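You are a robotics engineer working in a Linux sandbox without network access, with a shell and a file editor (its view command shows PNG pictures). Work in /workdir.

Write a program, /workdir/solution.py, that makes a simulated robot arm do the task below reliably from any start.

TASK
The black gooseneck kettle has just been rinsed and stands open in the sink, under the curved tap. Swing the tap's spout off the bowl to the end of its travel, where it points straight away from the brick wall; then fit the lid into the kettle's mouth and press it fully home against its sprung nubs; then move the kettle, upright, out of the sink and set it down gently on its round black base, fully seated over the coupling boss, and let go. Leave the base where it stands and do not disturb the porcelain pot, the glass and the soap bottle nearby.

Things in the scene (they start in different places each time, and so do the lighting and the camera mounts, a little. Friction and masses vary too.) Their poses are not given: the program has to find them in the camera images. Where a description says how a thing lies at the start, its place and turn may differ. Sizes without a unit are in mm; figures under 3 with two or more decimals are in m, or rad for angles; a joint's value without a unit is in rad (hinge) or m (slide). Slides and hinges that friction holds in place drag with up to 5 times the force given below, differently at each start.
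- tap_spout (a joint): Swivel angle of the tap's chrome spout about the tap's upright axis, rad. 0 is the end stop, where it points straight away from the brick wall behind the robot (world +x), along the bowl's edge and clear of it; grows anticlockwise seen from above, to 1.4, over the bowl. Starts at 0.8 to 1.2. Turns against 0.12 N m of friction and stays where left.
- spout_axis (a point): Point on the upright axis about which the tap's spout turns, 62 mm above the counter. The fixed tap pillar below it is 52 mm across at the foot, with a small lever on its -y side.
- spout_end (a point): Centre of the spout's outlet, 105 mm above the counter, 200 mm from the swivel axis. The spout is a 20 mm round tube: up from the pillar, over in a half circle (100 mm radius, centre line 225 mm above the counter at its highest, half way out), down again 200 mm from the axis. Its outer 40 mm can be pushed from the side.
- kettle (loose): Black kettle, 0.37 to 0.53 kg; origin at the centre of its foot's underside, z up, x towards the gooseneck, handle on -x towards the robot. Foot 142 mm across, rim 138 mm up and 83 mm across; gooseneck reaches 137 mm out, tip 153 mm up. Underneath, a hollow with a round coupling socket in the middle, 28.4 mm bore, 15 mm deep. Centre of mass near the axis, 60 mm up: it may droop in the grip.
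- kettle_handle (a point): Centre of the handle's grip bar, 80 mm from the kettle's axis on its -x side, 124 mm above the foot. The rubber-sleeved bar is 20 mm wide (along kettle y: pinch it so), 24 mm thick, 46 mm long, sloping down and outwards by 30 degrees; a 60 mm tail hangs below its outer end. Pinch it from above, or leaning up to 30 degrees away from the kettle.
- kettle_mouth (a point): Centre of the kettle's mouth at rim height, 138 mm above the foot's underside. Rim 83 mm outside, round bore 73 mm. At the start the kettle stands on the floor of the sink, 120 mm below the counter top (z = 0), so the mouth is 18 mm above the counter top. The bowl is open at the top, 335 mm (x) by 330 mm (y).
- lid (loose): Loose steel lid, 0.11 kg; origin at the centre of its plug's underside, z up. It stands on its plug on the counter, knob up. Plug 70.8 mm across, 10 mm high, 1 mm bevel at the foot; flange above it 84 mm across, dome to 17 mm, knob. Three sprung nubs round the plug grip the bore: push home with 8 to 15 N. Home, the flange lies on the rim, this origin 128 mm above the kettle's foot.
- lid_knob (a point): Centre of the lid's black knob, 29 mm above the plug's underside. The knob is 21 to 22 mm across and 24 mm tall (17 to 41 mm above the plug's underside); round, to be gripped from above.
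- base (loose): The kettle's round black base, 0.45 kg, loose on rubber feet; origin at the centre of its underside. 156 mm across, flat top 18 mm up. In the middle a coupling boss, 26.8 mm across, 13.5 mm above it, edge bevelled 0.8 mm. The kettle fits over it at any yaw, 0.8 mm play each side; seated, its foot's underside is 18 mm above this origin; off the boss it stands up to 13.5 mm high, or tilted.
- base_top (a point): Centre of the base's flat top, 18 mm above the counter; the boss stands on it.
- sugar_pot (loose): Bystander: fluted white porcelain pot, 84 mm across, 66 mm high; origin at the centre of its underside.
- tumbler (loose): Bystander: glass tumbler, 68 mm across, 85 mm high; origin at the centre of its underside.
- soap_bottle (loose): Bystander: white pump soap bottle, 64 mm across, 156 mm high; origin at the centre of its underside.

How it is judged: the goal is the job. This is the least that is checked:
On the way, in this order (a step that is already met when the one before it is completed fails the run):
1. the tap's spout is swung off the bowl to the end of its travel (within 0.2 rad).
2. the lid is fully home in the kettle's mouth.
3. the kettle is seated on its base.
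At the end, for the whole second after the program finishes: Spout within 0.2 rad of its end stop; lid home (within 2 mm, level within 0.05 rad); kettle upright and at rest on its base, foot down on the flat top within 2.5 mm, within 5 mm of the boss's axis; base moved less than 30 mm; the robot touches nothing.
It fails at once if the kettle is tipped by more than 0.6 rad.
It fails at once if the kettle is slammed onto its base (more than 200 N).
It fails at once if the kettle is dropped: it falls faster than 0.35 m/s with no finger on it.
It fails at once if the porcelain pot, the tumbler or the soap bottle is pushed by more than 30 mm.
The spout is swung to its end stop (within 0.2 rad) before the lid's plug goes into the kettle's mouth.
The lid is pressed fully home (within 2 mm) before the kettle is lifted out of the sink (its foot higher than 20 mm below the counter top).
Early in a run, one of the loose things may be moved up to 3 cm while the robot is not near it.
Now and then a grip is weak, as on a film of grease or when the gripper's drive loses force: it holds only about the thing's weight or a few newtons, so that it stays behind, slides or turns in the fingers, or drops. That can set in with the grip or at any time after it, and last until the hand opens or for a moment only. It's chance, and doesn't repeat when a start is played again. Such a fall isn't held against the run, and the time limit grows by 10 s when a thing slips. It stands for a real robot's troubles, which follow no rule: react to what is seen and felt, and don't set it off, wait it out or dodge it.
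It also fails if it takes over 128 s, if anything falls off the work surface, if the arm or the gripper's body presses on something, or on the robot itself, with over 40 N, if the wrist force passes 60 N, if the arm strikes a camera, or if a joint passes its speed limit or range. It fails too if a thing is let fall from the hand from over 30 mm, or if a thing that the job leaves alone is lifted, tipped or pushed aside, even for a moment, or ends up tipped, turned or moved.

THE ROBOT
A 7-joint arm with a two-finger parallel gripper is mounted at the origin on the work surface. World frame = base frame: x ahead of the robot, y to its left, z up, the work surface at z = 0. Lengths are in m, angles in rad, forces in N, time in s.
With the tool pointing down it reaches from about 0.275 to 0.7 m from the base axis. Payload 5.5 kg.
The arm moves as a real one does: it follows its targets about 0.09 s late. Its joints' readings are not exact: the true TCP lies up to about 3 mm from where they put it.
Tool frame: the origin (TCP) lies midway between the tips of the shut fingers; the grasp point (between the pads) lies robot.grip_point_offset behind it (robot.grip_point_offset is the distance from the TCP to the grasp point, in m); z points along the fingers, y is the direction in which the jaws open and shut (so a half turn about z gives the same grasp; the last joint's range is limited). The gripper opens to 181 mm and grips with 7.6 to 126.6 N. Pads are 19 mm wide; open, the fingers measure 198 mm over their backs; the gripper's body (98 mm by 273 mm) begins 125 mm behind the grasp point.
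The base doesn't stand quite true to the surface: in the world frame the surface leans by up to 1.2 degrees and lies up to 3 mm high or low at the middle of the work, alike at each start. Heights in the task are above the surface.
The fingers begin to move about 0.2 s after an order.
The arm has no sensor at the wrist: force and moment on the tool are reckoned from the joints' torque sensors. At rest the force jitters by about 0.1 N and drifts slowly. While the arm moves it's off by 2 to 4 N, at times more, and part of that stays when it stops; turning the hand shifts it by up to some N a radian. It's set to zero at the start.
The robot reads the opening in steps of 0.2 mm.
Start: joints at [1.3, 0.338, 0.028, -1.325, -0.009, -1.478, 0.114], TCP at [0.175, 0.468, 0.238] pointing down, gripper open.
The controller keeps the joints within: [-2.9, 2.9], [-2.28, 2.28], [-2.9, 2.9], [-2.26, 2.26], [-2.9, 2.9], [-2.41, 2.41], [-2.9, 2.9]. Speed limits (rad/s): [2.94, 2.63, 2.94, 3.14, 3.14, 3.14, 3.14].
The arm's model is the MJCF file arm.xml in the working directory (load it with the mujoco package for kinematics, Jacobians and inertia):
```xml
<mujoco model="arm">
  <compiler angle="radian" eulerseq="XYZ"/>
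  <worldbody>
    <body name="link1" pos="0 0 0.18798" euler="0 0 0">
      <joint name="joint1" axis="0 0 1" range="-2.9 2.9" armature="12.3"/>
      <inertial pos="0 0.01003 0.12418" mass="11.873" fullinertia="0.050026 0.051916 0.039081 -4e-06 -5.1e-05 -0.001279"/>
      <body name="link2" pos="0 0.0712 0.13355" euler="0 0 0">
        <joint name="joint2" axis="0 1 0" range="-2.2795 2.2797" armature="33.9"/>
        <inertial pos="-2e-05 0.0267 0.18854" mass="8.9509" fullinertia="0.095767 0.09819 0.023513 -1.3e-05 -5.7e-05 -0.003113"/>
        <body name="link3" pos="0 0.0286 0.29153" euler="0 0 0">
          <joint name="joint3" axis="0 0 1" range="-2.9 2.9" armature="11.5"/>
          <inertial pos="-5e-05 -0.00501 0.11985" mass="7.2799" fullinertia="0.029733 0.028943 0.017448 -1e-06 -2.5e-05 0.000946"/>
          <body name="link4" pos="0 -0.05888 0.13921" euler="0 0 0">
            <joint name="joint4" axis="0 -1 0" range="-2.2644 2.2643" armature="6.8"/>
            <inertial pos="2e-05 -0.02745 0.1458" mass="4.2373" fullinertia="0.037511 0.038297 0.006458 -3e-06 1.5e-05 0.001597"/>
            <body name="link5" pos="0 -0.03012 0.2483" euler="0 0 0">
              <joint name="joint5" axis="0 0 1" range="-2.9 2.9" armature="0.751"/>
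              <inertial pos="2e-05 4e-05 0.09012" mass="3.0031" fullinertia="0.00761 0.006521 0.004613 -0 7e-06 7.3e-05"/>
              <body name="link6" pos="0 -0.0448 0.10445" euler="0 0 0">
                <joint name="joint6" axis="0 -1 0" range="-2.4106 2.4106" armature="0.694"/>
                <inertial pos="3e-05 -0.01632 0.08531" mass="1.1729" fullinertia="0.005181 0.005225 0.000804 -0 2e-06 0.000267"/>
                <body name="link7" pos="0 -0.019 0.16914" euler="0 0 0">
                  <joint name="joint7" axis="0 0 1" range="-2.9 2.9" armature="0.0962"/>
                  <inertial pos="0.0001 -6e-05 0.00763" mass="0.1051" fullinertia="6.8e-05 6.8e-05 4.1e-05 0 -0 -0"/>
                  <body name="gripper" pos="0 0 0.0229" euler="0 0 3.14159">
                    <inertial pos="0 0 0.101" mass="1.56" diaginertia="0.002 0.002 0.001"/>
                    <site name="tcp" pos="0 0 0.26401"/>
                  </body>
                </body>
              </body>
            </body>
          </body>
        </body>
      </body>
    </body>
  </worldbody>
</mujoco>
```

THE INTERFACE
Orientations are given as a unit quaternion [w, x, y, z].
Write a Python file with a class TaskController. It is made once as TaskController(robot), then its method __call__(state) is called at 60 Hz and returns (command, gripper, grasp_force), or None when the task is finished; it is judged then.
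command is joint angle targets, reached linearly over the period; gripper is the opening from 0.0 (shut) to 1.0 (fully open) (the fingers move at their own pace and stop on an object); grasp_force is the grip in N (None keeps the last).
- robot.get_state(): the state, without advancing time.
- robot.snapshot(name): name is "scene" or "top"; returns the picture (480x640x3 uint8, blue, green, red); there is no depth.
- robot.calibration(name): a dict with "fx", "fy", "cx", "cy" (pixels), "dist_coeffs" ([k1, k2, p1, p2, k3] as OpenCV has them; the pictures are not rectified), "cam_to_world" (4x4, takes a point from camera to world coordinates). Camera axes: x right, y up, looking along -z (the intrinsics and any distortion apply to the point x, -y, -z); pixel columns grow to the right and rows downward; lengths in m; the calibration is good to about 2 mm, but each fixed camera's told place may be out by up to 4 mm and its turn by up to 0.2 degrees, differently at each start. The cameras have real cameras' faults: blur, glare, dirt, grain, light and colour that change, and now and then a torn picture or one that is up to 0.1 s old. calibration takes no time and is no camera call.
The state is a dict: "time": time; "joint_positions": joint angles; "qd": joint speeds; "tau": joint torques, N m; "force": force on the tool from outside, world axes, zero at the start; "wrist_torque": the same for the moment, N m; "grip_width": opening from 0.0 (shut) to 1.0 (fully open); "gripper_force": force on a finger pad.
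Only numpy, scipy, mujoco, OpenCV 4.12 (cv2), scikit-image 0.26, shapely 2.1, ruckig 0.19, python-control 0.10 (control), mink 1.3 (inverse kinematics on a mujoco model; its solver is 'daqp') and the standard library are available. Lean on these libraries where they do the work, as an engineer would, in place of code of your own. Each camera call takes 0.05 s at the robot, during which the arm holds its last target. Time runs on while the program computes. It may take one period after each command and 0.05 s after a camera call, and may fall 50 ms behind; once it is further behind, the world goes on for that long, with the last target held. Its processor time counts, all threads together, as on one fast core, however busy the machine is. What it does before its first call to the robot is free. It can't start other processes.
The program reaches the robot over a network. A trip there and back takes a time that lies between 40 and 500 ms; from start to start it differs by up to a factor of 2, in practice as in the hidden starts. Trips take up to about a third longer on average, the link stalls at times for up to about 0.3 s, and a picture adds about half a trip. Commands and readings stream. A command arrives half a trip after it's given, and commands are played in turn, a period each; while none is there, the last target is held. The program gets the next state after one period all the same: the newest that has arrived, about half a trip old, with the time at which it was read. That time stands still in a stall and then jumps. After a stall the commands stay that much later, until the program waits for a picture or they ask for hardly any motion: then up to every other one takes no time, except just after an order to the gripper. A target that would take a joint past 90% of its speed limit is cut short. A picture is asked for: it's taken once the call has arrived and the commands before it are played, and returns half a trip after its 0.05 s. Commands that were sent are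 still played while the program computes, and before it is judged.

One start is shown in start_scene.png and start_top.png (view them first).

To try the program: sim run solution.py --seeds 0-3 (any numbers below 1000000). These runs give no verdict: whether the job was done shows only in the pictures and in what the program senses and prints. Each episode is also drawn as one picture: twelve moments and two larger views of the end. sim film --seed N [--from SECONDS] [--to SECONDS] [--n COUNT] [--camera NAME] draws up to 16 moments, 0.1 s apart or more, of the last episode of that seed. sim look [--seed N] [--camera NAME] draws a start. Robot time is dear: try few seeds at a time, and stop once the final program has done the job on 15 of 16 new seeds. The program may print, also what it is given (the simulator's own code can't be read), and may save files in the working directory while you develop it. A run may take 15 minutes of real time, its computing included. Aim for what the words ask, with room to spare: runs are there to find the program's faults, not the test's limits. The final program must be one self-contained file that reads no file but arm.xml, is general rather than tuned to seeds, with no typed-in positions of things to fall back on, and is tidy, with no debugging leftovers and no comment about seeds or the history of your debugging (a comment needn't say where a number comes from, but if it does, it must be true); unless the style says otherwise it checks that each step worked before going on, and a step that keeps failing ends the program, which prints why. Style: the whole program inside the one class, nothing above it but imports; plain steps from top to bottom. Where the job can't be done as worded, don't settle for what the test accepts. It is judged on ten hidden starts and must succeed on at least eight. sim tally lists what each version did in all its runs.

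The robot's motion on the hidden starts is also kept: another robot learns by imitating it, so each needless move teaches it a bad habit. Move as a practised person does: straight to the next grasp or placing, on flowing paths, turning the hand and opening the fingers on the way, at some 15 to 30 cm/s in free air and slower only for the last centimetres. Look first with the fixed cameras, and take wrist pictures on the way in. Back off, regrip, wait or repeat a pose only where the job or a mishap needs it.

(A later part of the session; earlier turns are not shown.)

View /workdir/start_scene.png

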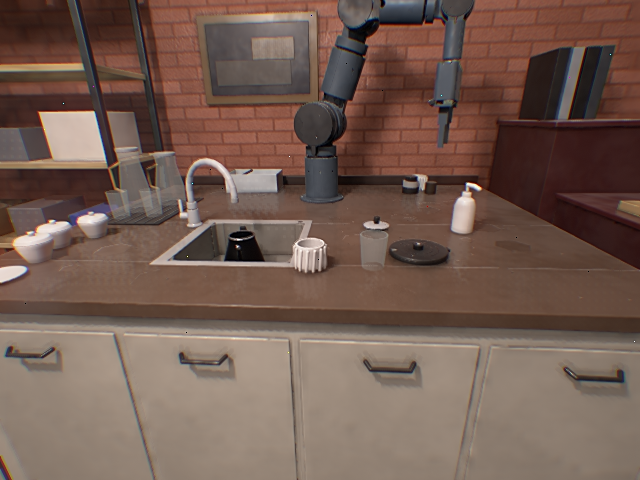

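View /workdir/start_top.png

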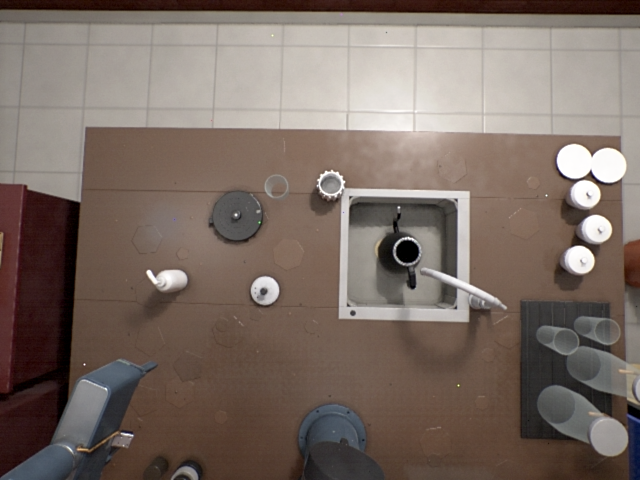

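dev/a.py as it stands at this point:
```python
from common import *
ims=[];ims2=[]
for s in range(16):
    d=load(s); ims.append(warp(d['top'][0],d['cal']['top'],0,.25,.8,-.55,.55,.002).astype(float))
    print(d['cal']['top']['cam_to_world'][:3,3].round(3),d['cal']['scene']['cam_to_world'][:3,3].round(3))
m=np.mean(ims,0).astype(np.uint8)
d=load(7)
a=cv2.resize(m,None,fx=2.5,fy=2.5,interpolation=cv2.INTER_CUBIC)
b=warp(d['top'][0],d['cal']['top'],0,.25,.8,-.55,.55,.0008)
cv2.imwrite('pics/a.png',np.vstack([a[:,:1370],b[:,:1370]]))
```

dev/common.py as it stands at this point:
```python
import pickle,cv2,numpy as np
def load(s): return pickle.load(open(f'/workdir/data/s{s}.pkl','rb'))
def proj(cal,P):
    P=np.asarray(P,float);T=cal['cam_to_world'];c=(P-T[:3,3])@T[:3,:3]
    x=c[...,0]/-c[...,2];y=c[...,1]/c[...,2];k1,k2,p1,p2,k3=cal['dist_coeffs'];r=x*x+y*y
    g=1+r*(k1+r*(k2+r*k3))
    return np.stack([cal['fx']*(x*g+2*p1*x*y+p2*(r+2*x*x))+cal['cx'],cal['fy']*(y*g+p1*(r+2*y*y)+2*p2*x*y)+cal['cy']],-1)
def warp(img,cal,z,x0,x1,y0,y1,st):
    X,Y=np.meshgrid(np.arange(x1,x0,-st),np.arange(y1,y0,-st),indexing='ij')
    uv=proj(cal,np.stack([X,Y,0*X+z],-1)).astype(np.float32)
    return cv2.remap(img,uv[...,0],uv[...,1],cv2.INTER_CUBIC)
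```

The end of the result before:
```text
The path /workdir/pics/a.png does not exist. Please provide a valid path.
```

```bash
cd /workdir; python dev/a.py
```

View /workdir/pics/a.png

```text
[0.492 0.041 1.176] [1.486 0.078 0.365]
[0.494 0.061 1.16 ] [1.469 0.099 0.367]
[0.49  0.033 1.159] [1.459 0.103 0.362]
[0.519 0.03  1.192] [1.475 0.102 0.362]
[0.51  0.032 1.185] [1.499 0.094 0.355]
[0.497 0.041 1.192] [1.497 0.098 0.362]
[0.489 0.045 1.157] [1.487 0.105 0.37 ]
[0.479 0.041 1.168] [1.461 0.083 0.342]
[0.493 0.056 1.193] [1.484 0.116 0.36 ]
[0.506 0.035 1.176] [1.458 0.097 0.369]
[0.489 0.035 1.18 ] [1.497 0.09  0.343]
[0.505 0.043 1.193] [1.468 0.093 0.374]
[0.502 0.055 1.165] [1.498 0.107 0.346]
[0.517 0.051 1.187] [1.459 0.109 0.343]
[0.522 0.054 1.168] [1.461 0.115 0.379]
[0.522 0.03  1.186] [1.468 0.089 0.337]
```

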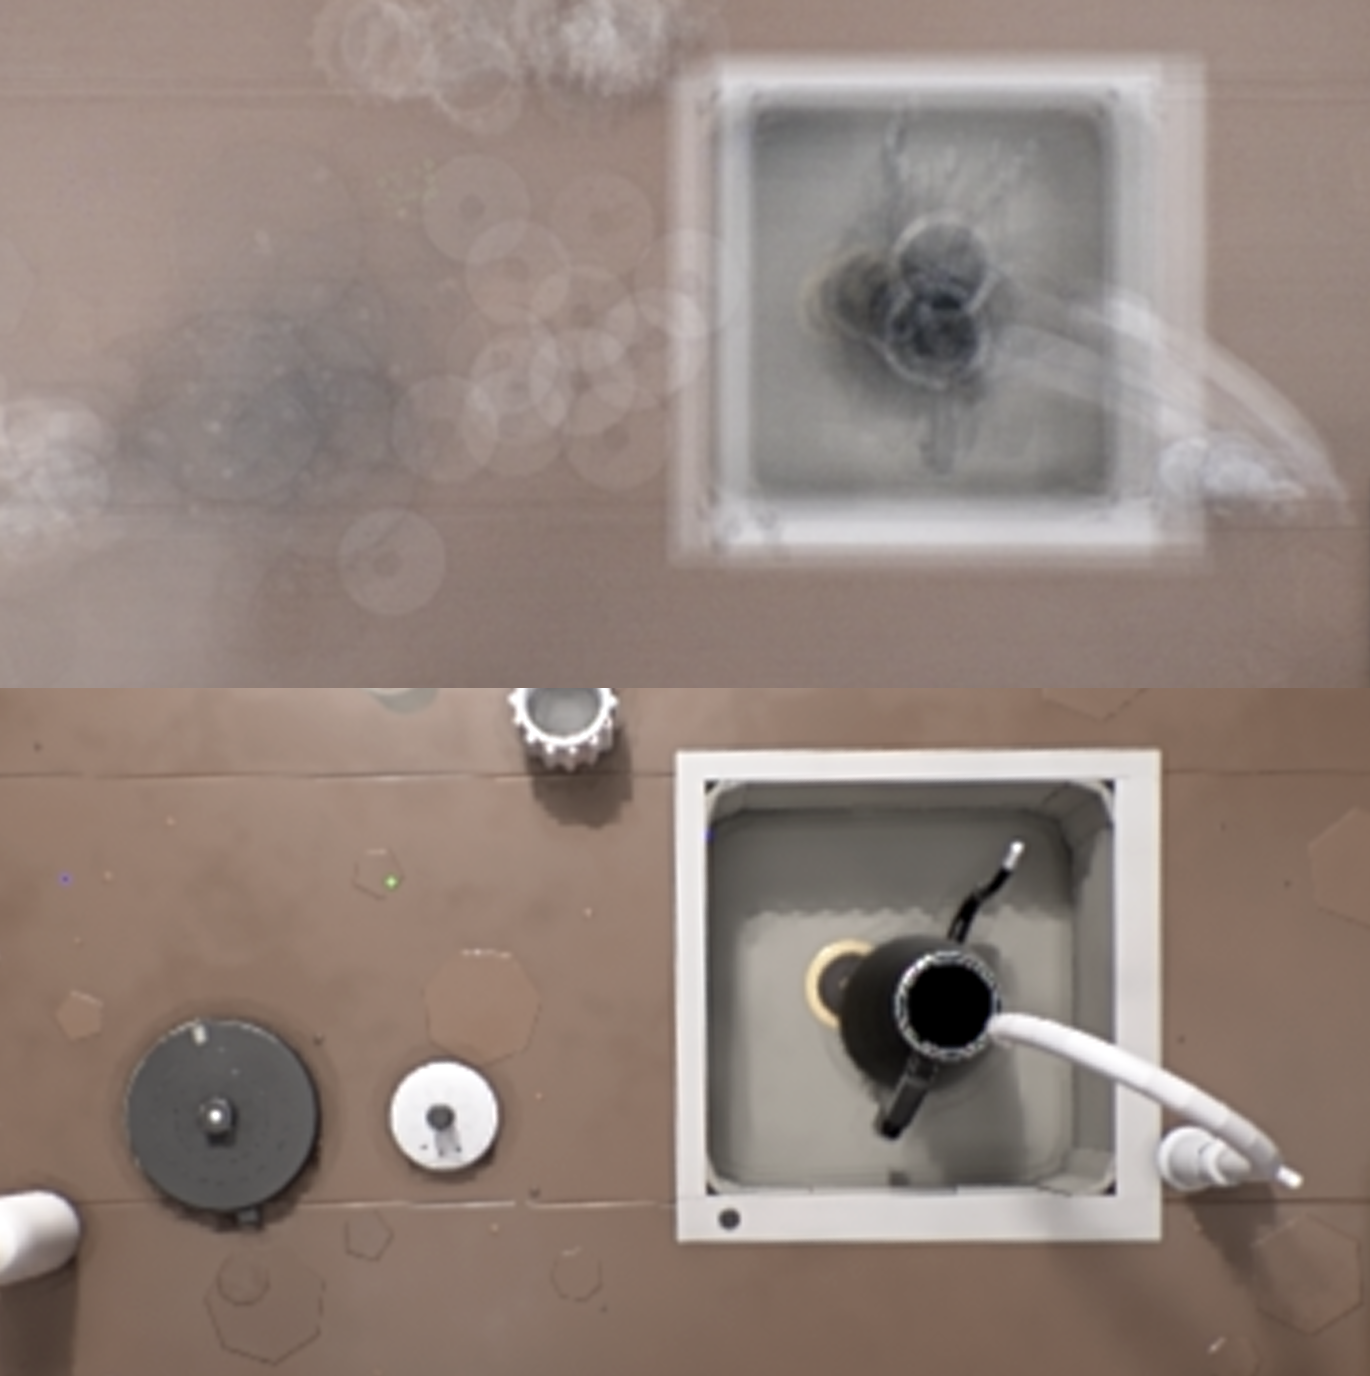

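```bash
cd /workdir; cat > dev/probe.py <<'E'
import numpy as np, pickle, mujoco, mink, cv2
from scipy.spatial.transform import Rotation as Ro
class TaskController:
    def __init__(self, robot):
        self.r=robot
        self.m=mujoco.MjModel.from_xml_path('arm.xml'); self.c=mink.Configuration(self.m); self.d=mujoco.MjData(self.m)
        self.s=robot.get_state(); self.q=self.s['joint_positions'].copy(); self.c.update(self.q)
        self.t=mink.FrameTask('tcp','site',1,1.); self.po=mink.PostureTask(self.m,np.array([0,0,.02,0,0.005,0,0])+1e-4); self.po.set_target(np.array([0,.3,0,-1.3,0,-1.5,0]))
        self.p,R=self.fk(self.q); print(self.p,R); self.yaw=np.arctan2(-R[0,1],R[1,1]); print(self.yaw)
        self.g=1;self.log=[];self.pics=[];self.tag=''
        self.gen=self.run()
    def fk(self,q):
        self.d.qpos[:]=q; mujoco.mj_kinematics(self.m,self.d); return self.d.site_xpos[0].copy(),self.d.site_xmat[0].reshape(3,3).copy()
    def set(self,p,yaw):
        self.p=np.array(p,float);self.yaw=yaw
        R=Ro.from_euler('z',yaw).as_matrix()@np.diag([-1.,1,-1])
        self.t.set_target(mink.SE3.from_rotation_and_translation(mink.SO3.from_matrix(R),self.p))
        for i in range(2): self.c.integrate_inplace(mink.solve_ik(self.c,[self.t,self.po],1,'daqp',1e-6),1)
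        self.q=self.c.q.copy()
    def go(self,p,yaw,T):
        p0,y0=self.p.copy(),self.yaw;n=int(T*60)
        for i in range(1,n+1):
            u=i/n;u=u**3*(10-15*u+6*u*u);self.set(p0+(np.array(p)-p0)*u,y0+(yaw-y0)*u);yield
    def wait(self,T):
        for i in range(int(T*60)): yield
    def pic(self):
        self.pics.append((self.s,self.r.snapshot('top'),self.r.snapshot('scene')))
    def run(self):
        self.g=0
        for k,(x,y) in enumerate([(.3,.25),(.3,-.02),(.66,.2),(.22,-.3)]):
            self.tag='go%d'%k
            yield from self.go([x,y,.12],0,2)
            yield from self.go([x,y,.016],0,1)
            yield from self.wait(.6)
            if k==2: self.pic()
            f0=self.s['force'].copy();self.tag='down%d'%k
            while self.s['force'][2]-f0[2]<6 and self.p[2]>-.02:
                self.set(self.p-[0,0,.004/60],0);yield
            self.tag='hold%d'%k
            yield from self.wait(1)
            print(self.p,self.fk(self.s['joint_positions'])[0],self.s['force']-f0,self.s['wrist_torque'])
            self.tag='up%d'%k
            yield from self.go([x,y,.12],0,1)
        pickle.dump((self.log,self.pics,{n:self.r.calibration(n) for n in('top','scene')}),open('/workdir/data/probe.pkl','wb'))
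    def __call__(self,s):
        self.s=s
        try: next(self.gen)
        except StopIteration: return None
        self.log.append((self.tag,s,self.p.copy(),self.fk(s['joint_positions'])[0]))
        return self.q,self.g,40
E
sim run dev/probe.py --seeds 7
```

```text
seed 7: stopped at 9.02 s: the force at the wrist passed 60 N (9.02 s)
  peaks (forces smoothed over 0.04 s; joint_speed as a share of its limit): {'wrist_N': 61.23, 'joint_speed': 0.72}
  printed:
    [0.17495292 0.46807047 0.23804301] [[ 3.50167651e-01  9.36686951e-01 -4.14894504e-04]
     [ 9.36686462e-01 -3.50167893e-01 -9.58254329e-04]
     [-1.04286706e-03 -5.30763978e-05 -9.99999455e-01]]
    -1.928546665845644
seed 7 drawn, picture: /workdir/pics/film_19_7.png
1 run
```

View /workdir/pics/film_19_7.png

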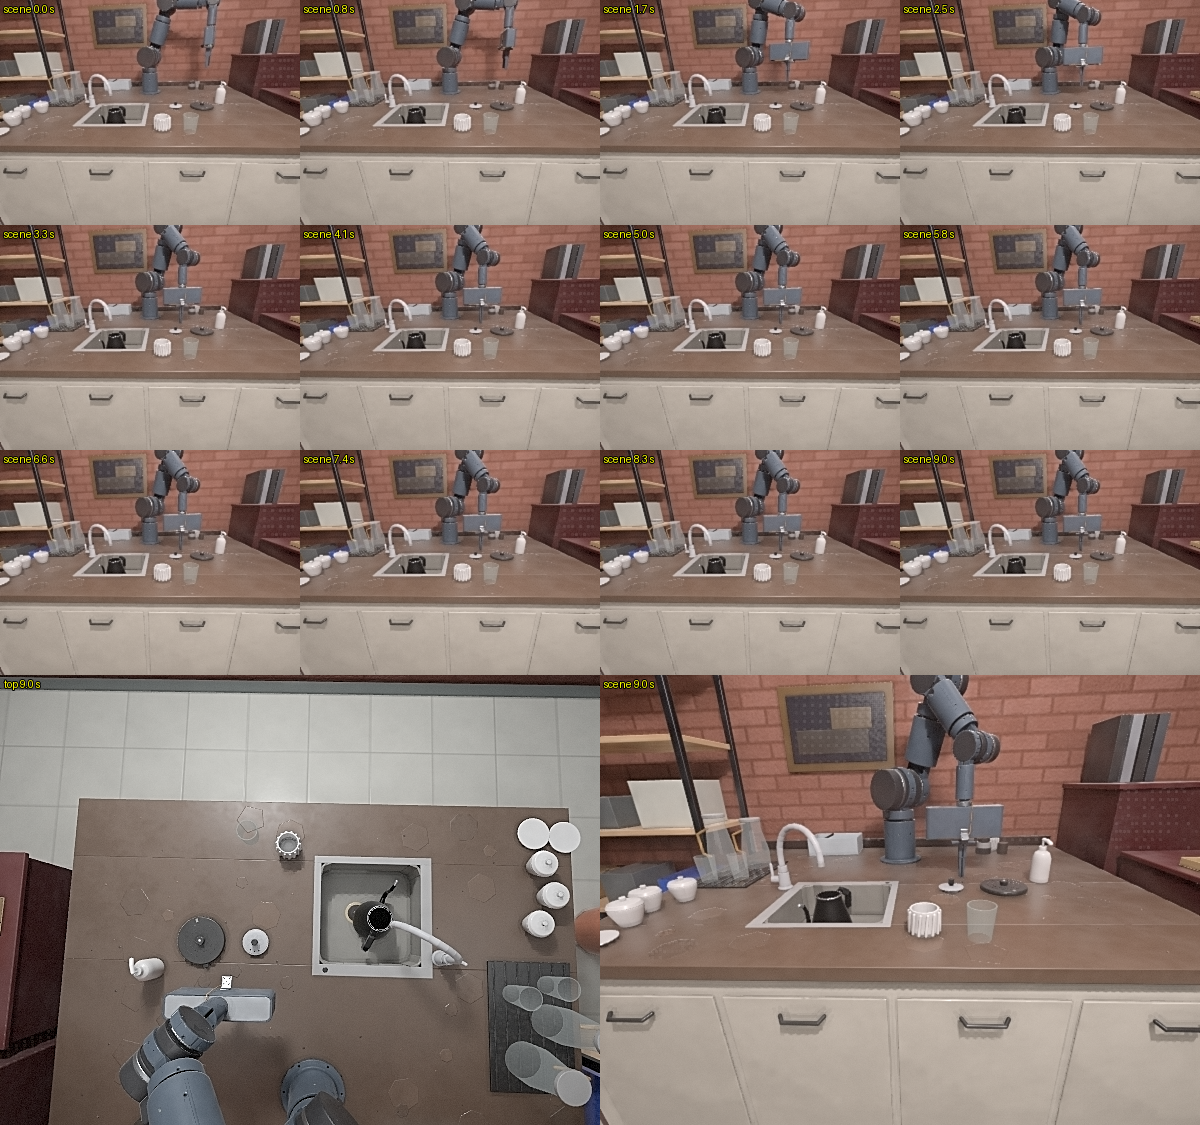

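```bash
cd /workdir; cat > dev/vis.py <<'E'
from common import *
from scipy.optimize import least_squares
from scipy import ndimage
import time
def prep(img):
    g=cv2.cvtColor(img,cv2.COLOR_BGR2GRAY).astype(np.float32)
    return cv2.GaussianBlur(g,(0,0),.6)
def samp(g,uv):
    sh=uv.shape[:-1]; u=uv.reshape(-1,sh[-1],2).astype(np.float32)
    return cv2.remap(g,u,None,cv2.INTER_CUBIC,borderMode=cv2.BORDER_REPLICATE).reshape(sh)
def coarse(g,cal,rings):
    st=.003; X,Y=np.meshgrid(np.arange(.22,.80,st),np.arange(-.45,.55,st),indexing='ij'); tot=0
    for r,z,pol,w in rings:
        f=cv2.GaussianBlur(samp(g,proj(cal,np.stack([X,Y,0*X+z],-1))),(0,0),.7)
        gx,gy=np.gradient(f); m=np.hypot(gx,gy); m+=2*np.median(m)+.3
        n=int(r/st)+3; a,b=np.mgrid[-n:n+1,-n:n+1]; d=np.hypot(a,b)+1e-9; k=np.exp(-.5*((d-r/st)/.7)**2); k/=k.sum()
        tot=tot+w*pol*(cv2.filter2D(gx/m,-1,k*a/d)+cv2.filter2D(gy/m,-1,k*b/d))
    tot/=sum(r[3] for r in rings)
    i=np.unravel_index(tot.argmax(),tot.shape); s=tot[i]; t2=tot.copy(); t2[np.hypot(X-X[i],Y-Y[i])<.03]=0
    return np.array([X[i],Y[i]]),s,t2.max()
LID=[(.042,.012,-1,2),(.011,.036,1,1)]
BASE=[(.078,.016,1,1)]
KET=[(.0365,.018,1,2),(.0415,.018,-1,1),(.071,-.115,1,1)]
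if __name__=='__main__':
  for s in range(16):
    d=load(s); g=prep(d['top'][0]); t=time.time()
    print(s,*['%s %.2f/%.2f |'%(p.round(3),a,b) for p,a,b in [coarse(g,d['cal']['top'],R) for R in(LID,BASE,KET)]],round(time.time()-t,3))
E
python dev/vis.py
cat > dev/a.py <<'E'
from vis import *
rows=[]
for s in [0,3,5,6,7,10,11,13]:
    d=load(s); g=prep(d['top'][0]); row=[]
    for R,z in((LID,.012),(BASE,.018),(KET,.018)):
        p=coarse(g,d['cal']['top'],R)[0]
        for c in('top','scene'):
            uv=proj(d['cal'][c],[*p,z]).round().astype(int); h=34
            row.append(cv2.resize(d[c][0][uv[1]-h+6:uv[1]+h-6,uv[0]-h:uv[0]+h],None,fx=4,fy=4,interpolation=cv2.INTER_CUBIC))
    rows.append(np.hstack(row))
cv2.imwrite('pics/a.png',np.vstack(rows))
E
python dev/a.py
```

View /workdir/pics/a.png

```text
0 [0.619 0.069] 0.90/0.56 | [ 0.544 -0.174] 0.46/0.39 | [ 0.535 -0.195] 0.57/0.24 | 0.082
1 [0.583 0.135] 0.93/0.61 | [0.421 0.294] 0.50/0.44 | [ 0.58  -0.195] 0.62/0.23 | 0.08
2 [0.547 0.084] 0.87/0.56 | [ 0.457 -0.12 ] 0.43/0.39 | [ 0.529 -0.213] 0.57/0.20 | 0.074
3 [0.574 0.003] 0.88/0.48 | [0.466 0.306] 0.56/0.43 | [ 0.55  -0.267] 0.59/0.23 | 0.069
4 [0.514 0.042] 0.92/0.63 | [0.535 0.309] 0.49/0.47 | [ 0.544 -0.198] 0.58/0.24 | 0.07
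5 [0.463 0.138] 0.91/0.37 | [ 0.592 -0.264] 0.48/0.42 | [ 0.553 -0.231] 0.56/0.27 | 0.069
6 [0.496 0.084] 0.82/0.48 | [ 0.469 -0.12 ] 0.33/0.30 | [ 0.55  -0.177] 0.44/0.19 | 0.071
7 [0.457 0.192] 0.93/0.60 | [0.448 0.363] 0.57/0.51 | [ 0.547 -0.207] 0.58/0.30 | 0.069
8 [0.496 0.132] 0.93/0.54 | [ 0.553 -0.123] 0.54/0.46 | [ 0.565 -0.15 ] 0.60/0.24 | 0.065
9 [0.514 0.147] 0.70/0.48 | [0.43  0.285] 0.37/0.36 | [ 0.586 -0.201] 0.54/0.19 | 0.07
10 [0.529 0.027] 0.91/0.46 | [0.613 0.327] 0.53/0.47 | [ 0.55  -0.225] 0.54/0.20 | 0.074
11 [0.556 0.087] 0.77/0.57 | [0.787 0.069] 0.38/0.33 | [ 0.517 -0.24 ] 0.49/0.16 | 0.079
12 [0.352 0.237] 0.91/0.64 | [ 0.436 -0.261] 0.44/0.43 | [ 0.532 -0.192] 0.60/0.23 | 0.075
13 [0.487 0.135] 0.86/0.35 | [0.625 0.219] 0.41/0.40 | [ 0.559 -0.222] 0.53/0.21 | 0.087
14 [0.631 0.168] 0.90/0.47 | [0.409 0.357] 0.43/0.41 | [ 0.589 -0.204] 0.61/0.24 | 0.069
15 [0.454 0.057] 0.93/0.56 | [ 0.547 -0.159] 0.54/0.48 | [ 0.538 -0.186] 0.62/0.22 | 0.074
```

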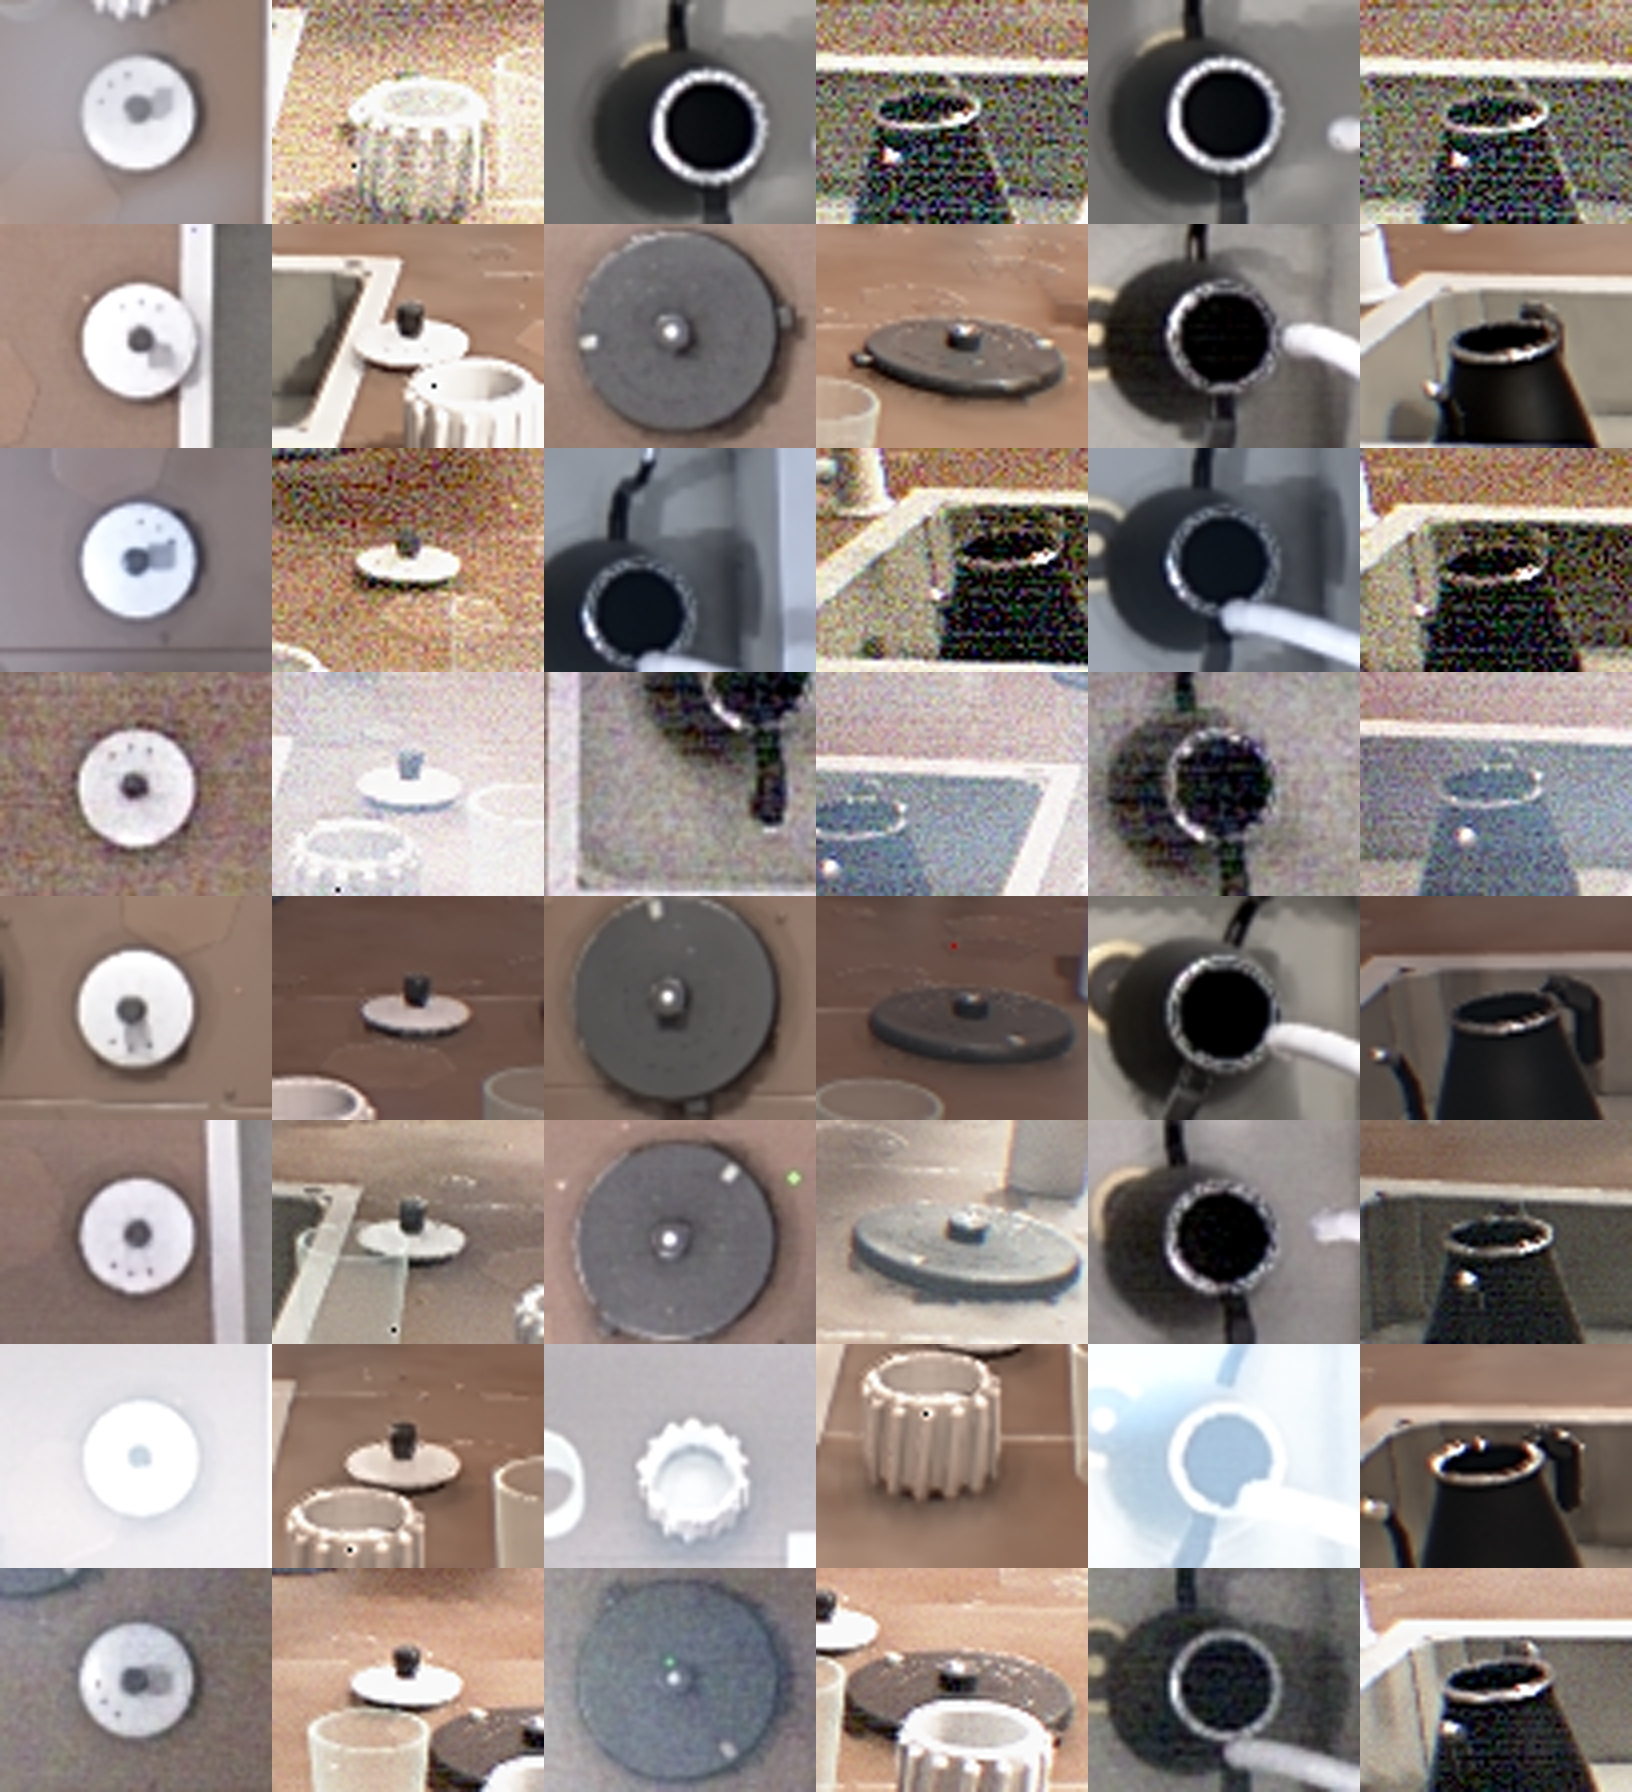

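```bash
cd /workdir; cat > dev/vis.py <<'E'
from common import *
from scipy.optimize import least_squares
from scipy import ndimage
import time
def prep(img):
    f=cv2.GaussianBlur(img.astype(np.float32),(0,0),.6)
    return dict(grey=f.mean(2),red=f[...,2]*1.0,blue=f[...,0]*.6+f[...,1]*.4,warm=f[...,2]*1.5-.5*f[...,1]-.25*f[...,0])
def samp(g,uv):
    sh=uv.shape[:-1]; u=uv.reshape(-1,sh[-1],2).astype(np.float32)
    return cv2.remap(g,u,None,cv2.INTER_CUBIC,borderMode=cv2.BORDER_REPLICATE).reshape(sh)
def coarse(g,cal,rings,mask=None):
    st=.003; X,Y=np.meshgrid(np.arange(.22,.80,st),np.arange(-.45,.55,st),indexing='ij'); tot=0
    for r,z,pol,w in rings:
        f=cv2.GaussianBlur(samp(g,proj(cal,np.stack([X,Y,0*X+z],-1))),(0,0),.7)
        gx,gy=np.gradient(f); m=np.hypot(gx,gy); m+=2*np.median(m)+.3
        n=int(r/st)+3; a,b=np.mgrid[-n:n+1,-n:n+1]; d=np.hypot(a,b)+1e-9; k=np.exp(-.5*((d-r/st)/.7)**2); k/=k.sum()
        tot=tot+w*pol*(cv2.filter2D(gx/m,-1,k*a/d)+cv2.filter2D(gy/m,-1,k*b/d))
    tot/=sum(r[3] for r in rings)
    if mask is not None: tot[np.hypot(X-mask[0],Y-mask[1])<.17]=0
    i=np.unravel_index(tot.argmax(),tot.shape); s=tot[i]; t2=tot.copy(); t2[np.hypot(X-X[i],Y-Y[i])<.03]=0
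    return np.array([X[i],Y[i]]),s,t2.max()
LID=[(.042,.012,-1,2),(.011,.036,1,1)]
BASE=[(.078,.012,1,3),(.004,.0315,-1,1)]
KET=[(.0365,.018,1,2),(.0415,.018,-1,1),(.071,-.115,1,1)]
def circle(c,r,n=48):
    a=np.linspace(0,2*np.pi,n,endpoint=False); return np.asarray(c)+r*np.stack([np.cos(a),np.sin(a),0*a],1)
def tapline(x,y,a):
    t=np.linspace(0,np.pi,22); r=np.r_[0,0,0,.1-.1*np.cos(t),.2]; z=np.r_[.085,.098,.111,.125+.1*np.sin(t),.112]
    x,y,a=[np.asarray(v)[...,None] for v in(x,y,a)]
    return np.stack(np.broadcast_arrays(x+r*np.cos(a),y+r*np.sin(a),z),-1)
def tapcoarse(G,cal,k):
    X,Y,A=np.meshgrid(k[0]+np.arange(-.26,-.02,.008),k[1]+np.arange(-.32,-.1,.008),np.arange(.6,1.41,.05),indexing='ij')
    P=tapline(X.ravel(),Y.ravel(),A.ravel())[:,::2]; s=0
    for c in G:
        g=cv2.GaussianBlur(G[c]['blue'],(0,0),1); h=cv2.morphologyEx(g,cv2.MORPH_TOPHAT,cv2.getStructuringElement(cv2.MORPH_ELLIPSE,(13,13)))
        h=cv2.GaussianBlur(np.tanh(h/30),(0,0),1.5); s=s+samp(h,proj(cal[c],P)).mean(1)/2
    i=s.argmax(); return np.array([X.flat[i],Y.flat[i],A.flat[i]]),s[i]
if __name__=='__main__':
  rows=[]
  for s in range(16):
    d=load(s); G={c:prep(d[c][0]) for c in('top','scene')};g=G['top']; t=time.time(); cal=d['cal']
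    k=coarse(g['grey'],cal['top'],KET)[0]
    print(s,*['%s %.2f/%.2f |'%(p.round(3),a,b) for p,a,b in [coarse(g[ch],cal['top'],BASE,k) for ch in('red','warm')]],end='')
    t=time.time();tp,sc=tapcoarse(G,cal,k); print(tp.round(3),(tp[:2]-k).round(3),round(sc,2),round(time.time()-t,3))
    row=[]
    for c in G:
        uv=proj(cal[c],tapline(*tp)); o=(uv.mean(0)-[55,45]).astype(int); im=cv2.resize(d[c][0][o[1]:o[1]+100,o[0]:o[0]+110],None,fx=2,fy=2,interpolation=cv2.INTER_CUBIC)
        for u in uv: cv2.circle(im,tuple(((u-o+.5)*2).astype(int)),1,(0,0,255),-1)
        row.append(im)
    rows.append(np.hstack(row))
  cv2.imwrite('pics/a.png',np.vstack([np.hstack(rows[i*4:i*4+4]) for i in range(4)]))
E
python dev/vis.py
```

View /workdir/pics/a.png

```text
0 [0.493 0.384] 0.46/0.34 | [0.493 0.384] 0.55/0.34 |[ 0.419 -0.435  1.05 ] [-0.116 -0.24 ] 0.84 0.029
1 [0.421 0.297] 0.62/0.33 | [0.421 0.3  ] 0.70/0.33 |[ 0.424 -0.395  0.9  ] [-0.156 -0.2  ] 0.79 0.025
2 [0.499 0.279] 0.49/0.28 | [0.499 0.282] 0.57/0.30 |[ 0.413 -0.429  0.85 ] [-0.116 -0.216] 0.88 0.024
3 [0.469 0.309] 0.63/0.33 | [0.469 0.309] 0.72/0.34 |[ 0.418 -0.427  0.8  ] [-0.132 -0.16 ] 0.86 0.026
4 [0.538 0.312] 0.66/0.32 | [0.538 0.312] 0.74/0.32 |[ 0.444 -0.422  1.   ] [-0.1   -0.224] 0.67 0.033
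5 [0.475 0.36 ] 0.56/0.29 | [0.475 0.36 ] 0.63/0.31 |[ 0.421 -0.407  1.15 ] [-0.132 -0.176] 0.8 0.024
6 [0.502 0.318] 0.42/0.24 | [0.505 0.318] 0.50/0.22 |[ 0.429 -0.433  0.9  ] [-0.124 -0.256] 0.77 0.025
7 [0.457 0.366] 0.59/0.34 | [0.457 0.369] 0.70/0.34 |[ 0.431 -0.391  1.05 ] [-0.116 -0.184] 0.82 0.024
8 [0.397 0.387] 0.61/0.32 | [0.397 0.387] 0.71/0.31 |[ 0.425 -0.398  1.15 ] [-0.14  -0.248] 0.79 0.024
9 [0.43  0.288] 0.51/0.22 | [0.43  0.288] 0.59/0.26 |[ 0.43  -0.425  1.15 ] [-0.156 -0.224] 0.63 0.027
10 [0.61 0.33] 0.58/0.32 | [0.607 0.333] 0.67/0.31 |[ 0.426 -0.433  0.9  ] [-0.124 -0.208] 0.82 0.023
11 [0.478 0.279] 0.41/0.29 | [0.478 0.282] 0.49/0.29 |[ 0.401 -0.432  1.2  ] [-0.116 -0.192] 0.46 0.024
12 [0.55  0.255] 0.55/0.32 | [0.55  0.255] 0.69/0.32 |[ 0.408 -0.4    0.95 ] [-0.124 -0.208] 0.81 0.025
13 [0.625 0.222] 0.54/0.28 | [0.625 0.222] 0.60/0.28 |[ 0.435 -0.398  1.2  ] [-0.124 -0.176] 0.77 0.024
14 [0.424 0.36 ] 0.57/0.32 | [0.424 0.36 ] 0.69/0.32 |[ 0.441 -0.428  0.9  ] [-0.148 -0.224] 0.91 0.024
15 [0.505 0.231] 0.56/0.36 | [0.505 0.231] 0.67/0.33 |[ 0.438 -0.402  0.9  ] [-0.1   -0.216] 0.84 0.023
```

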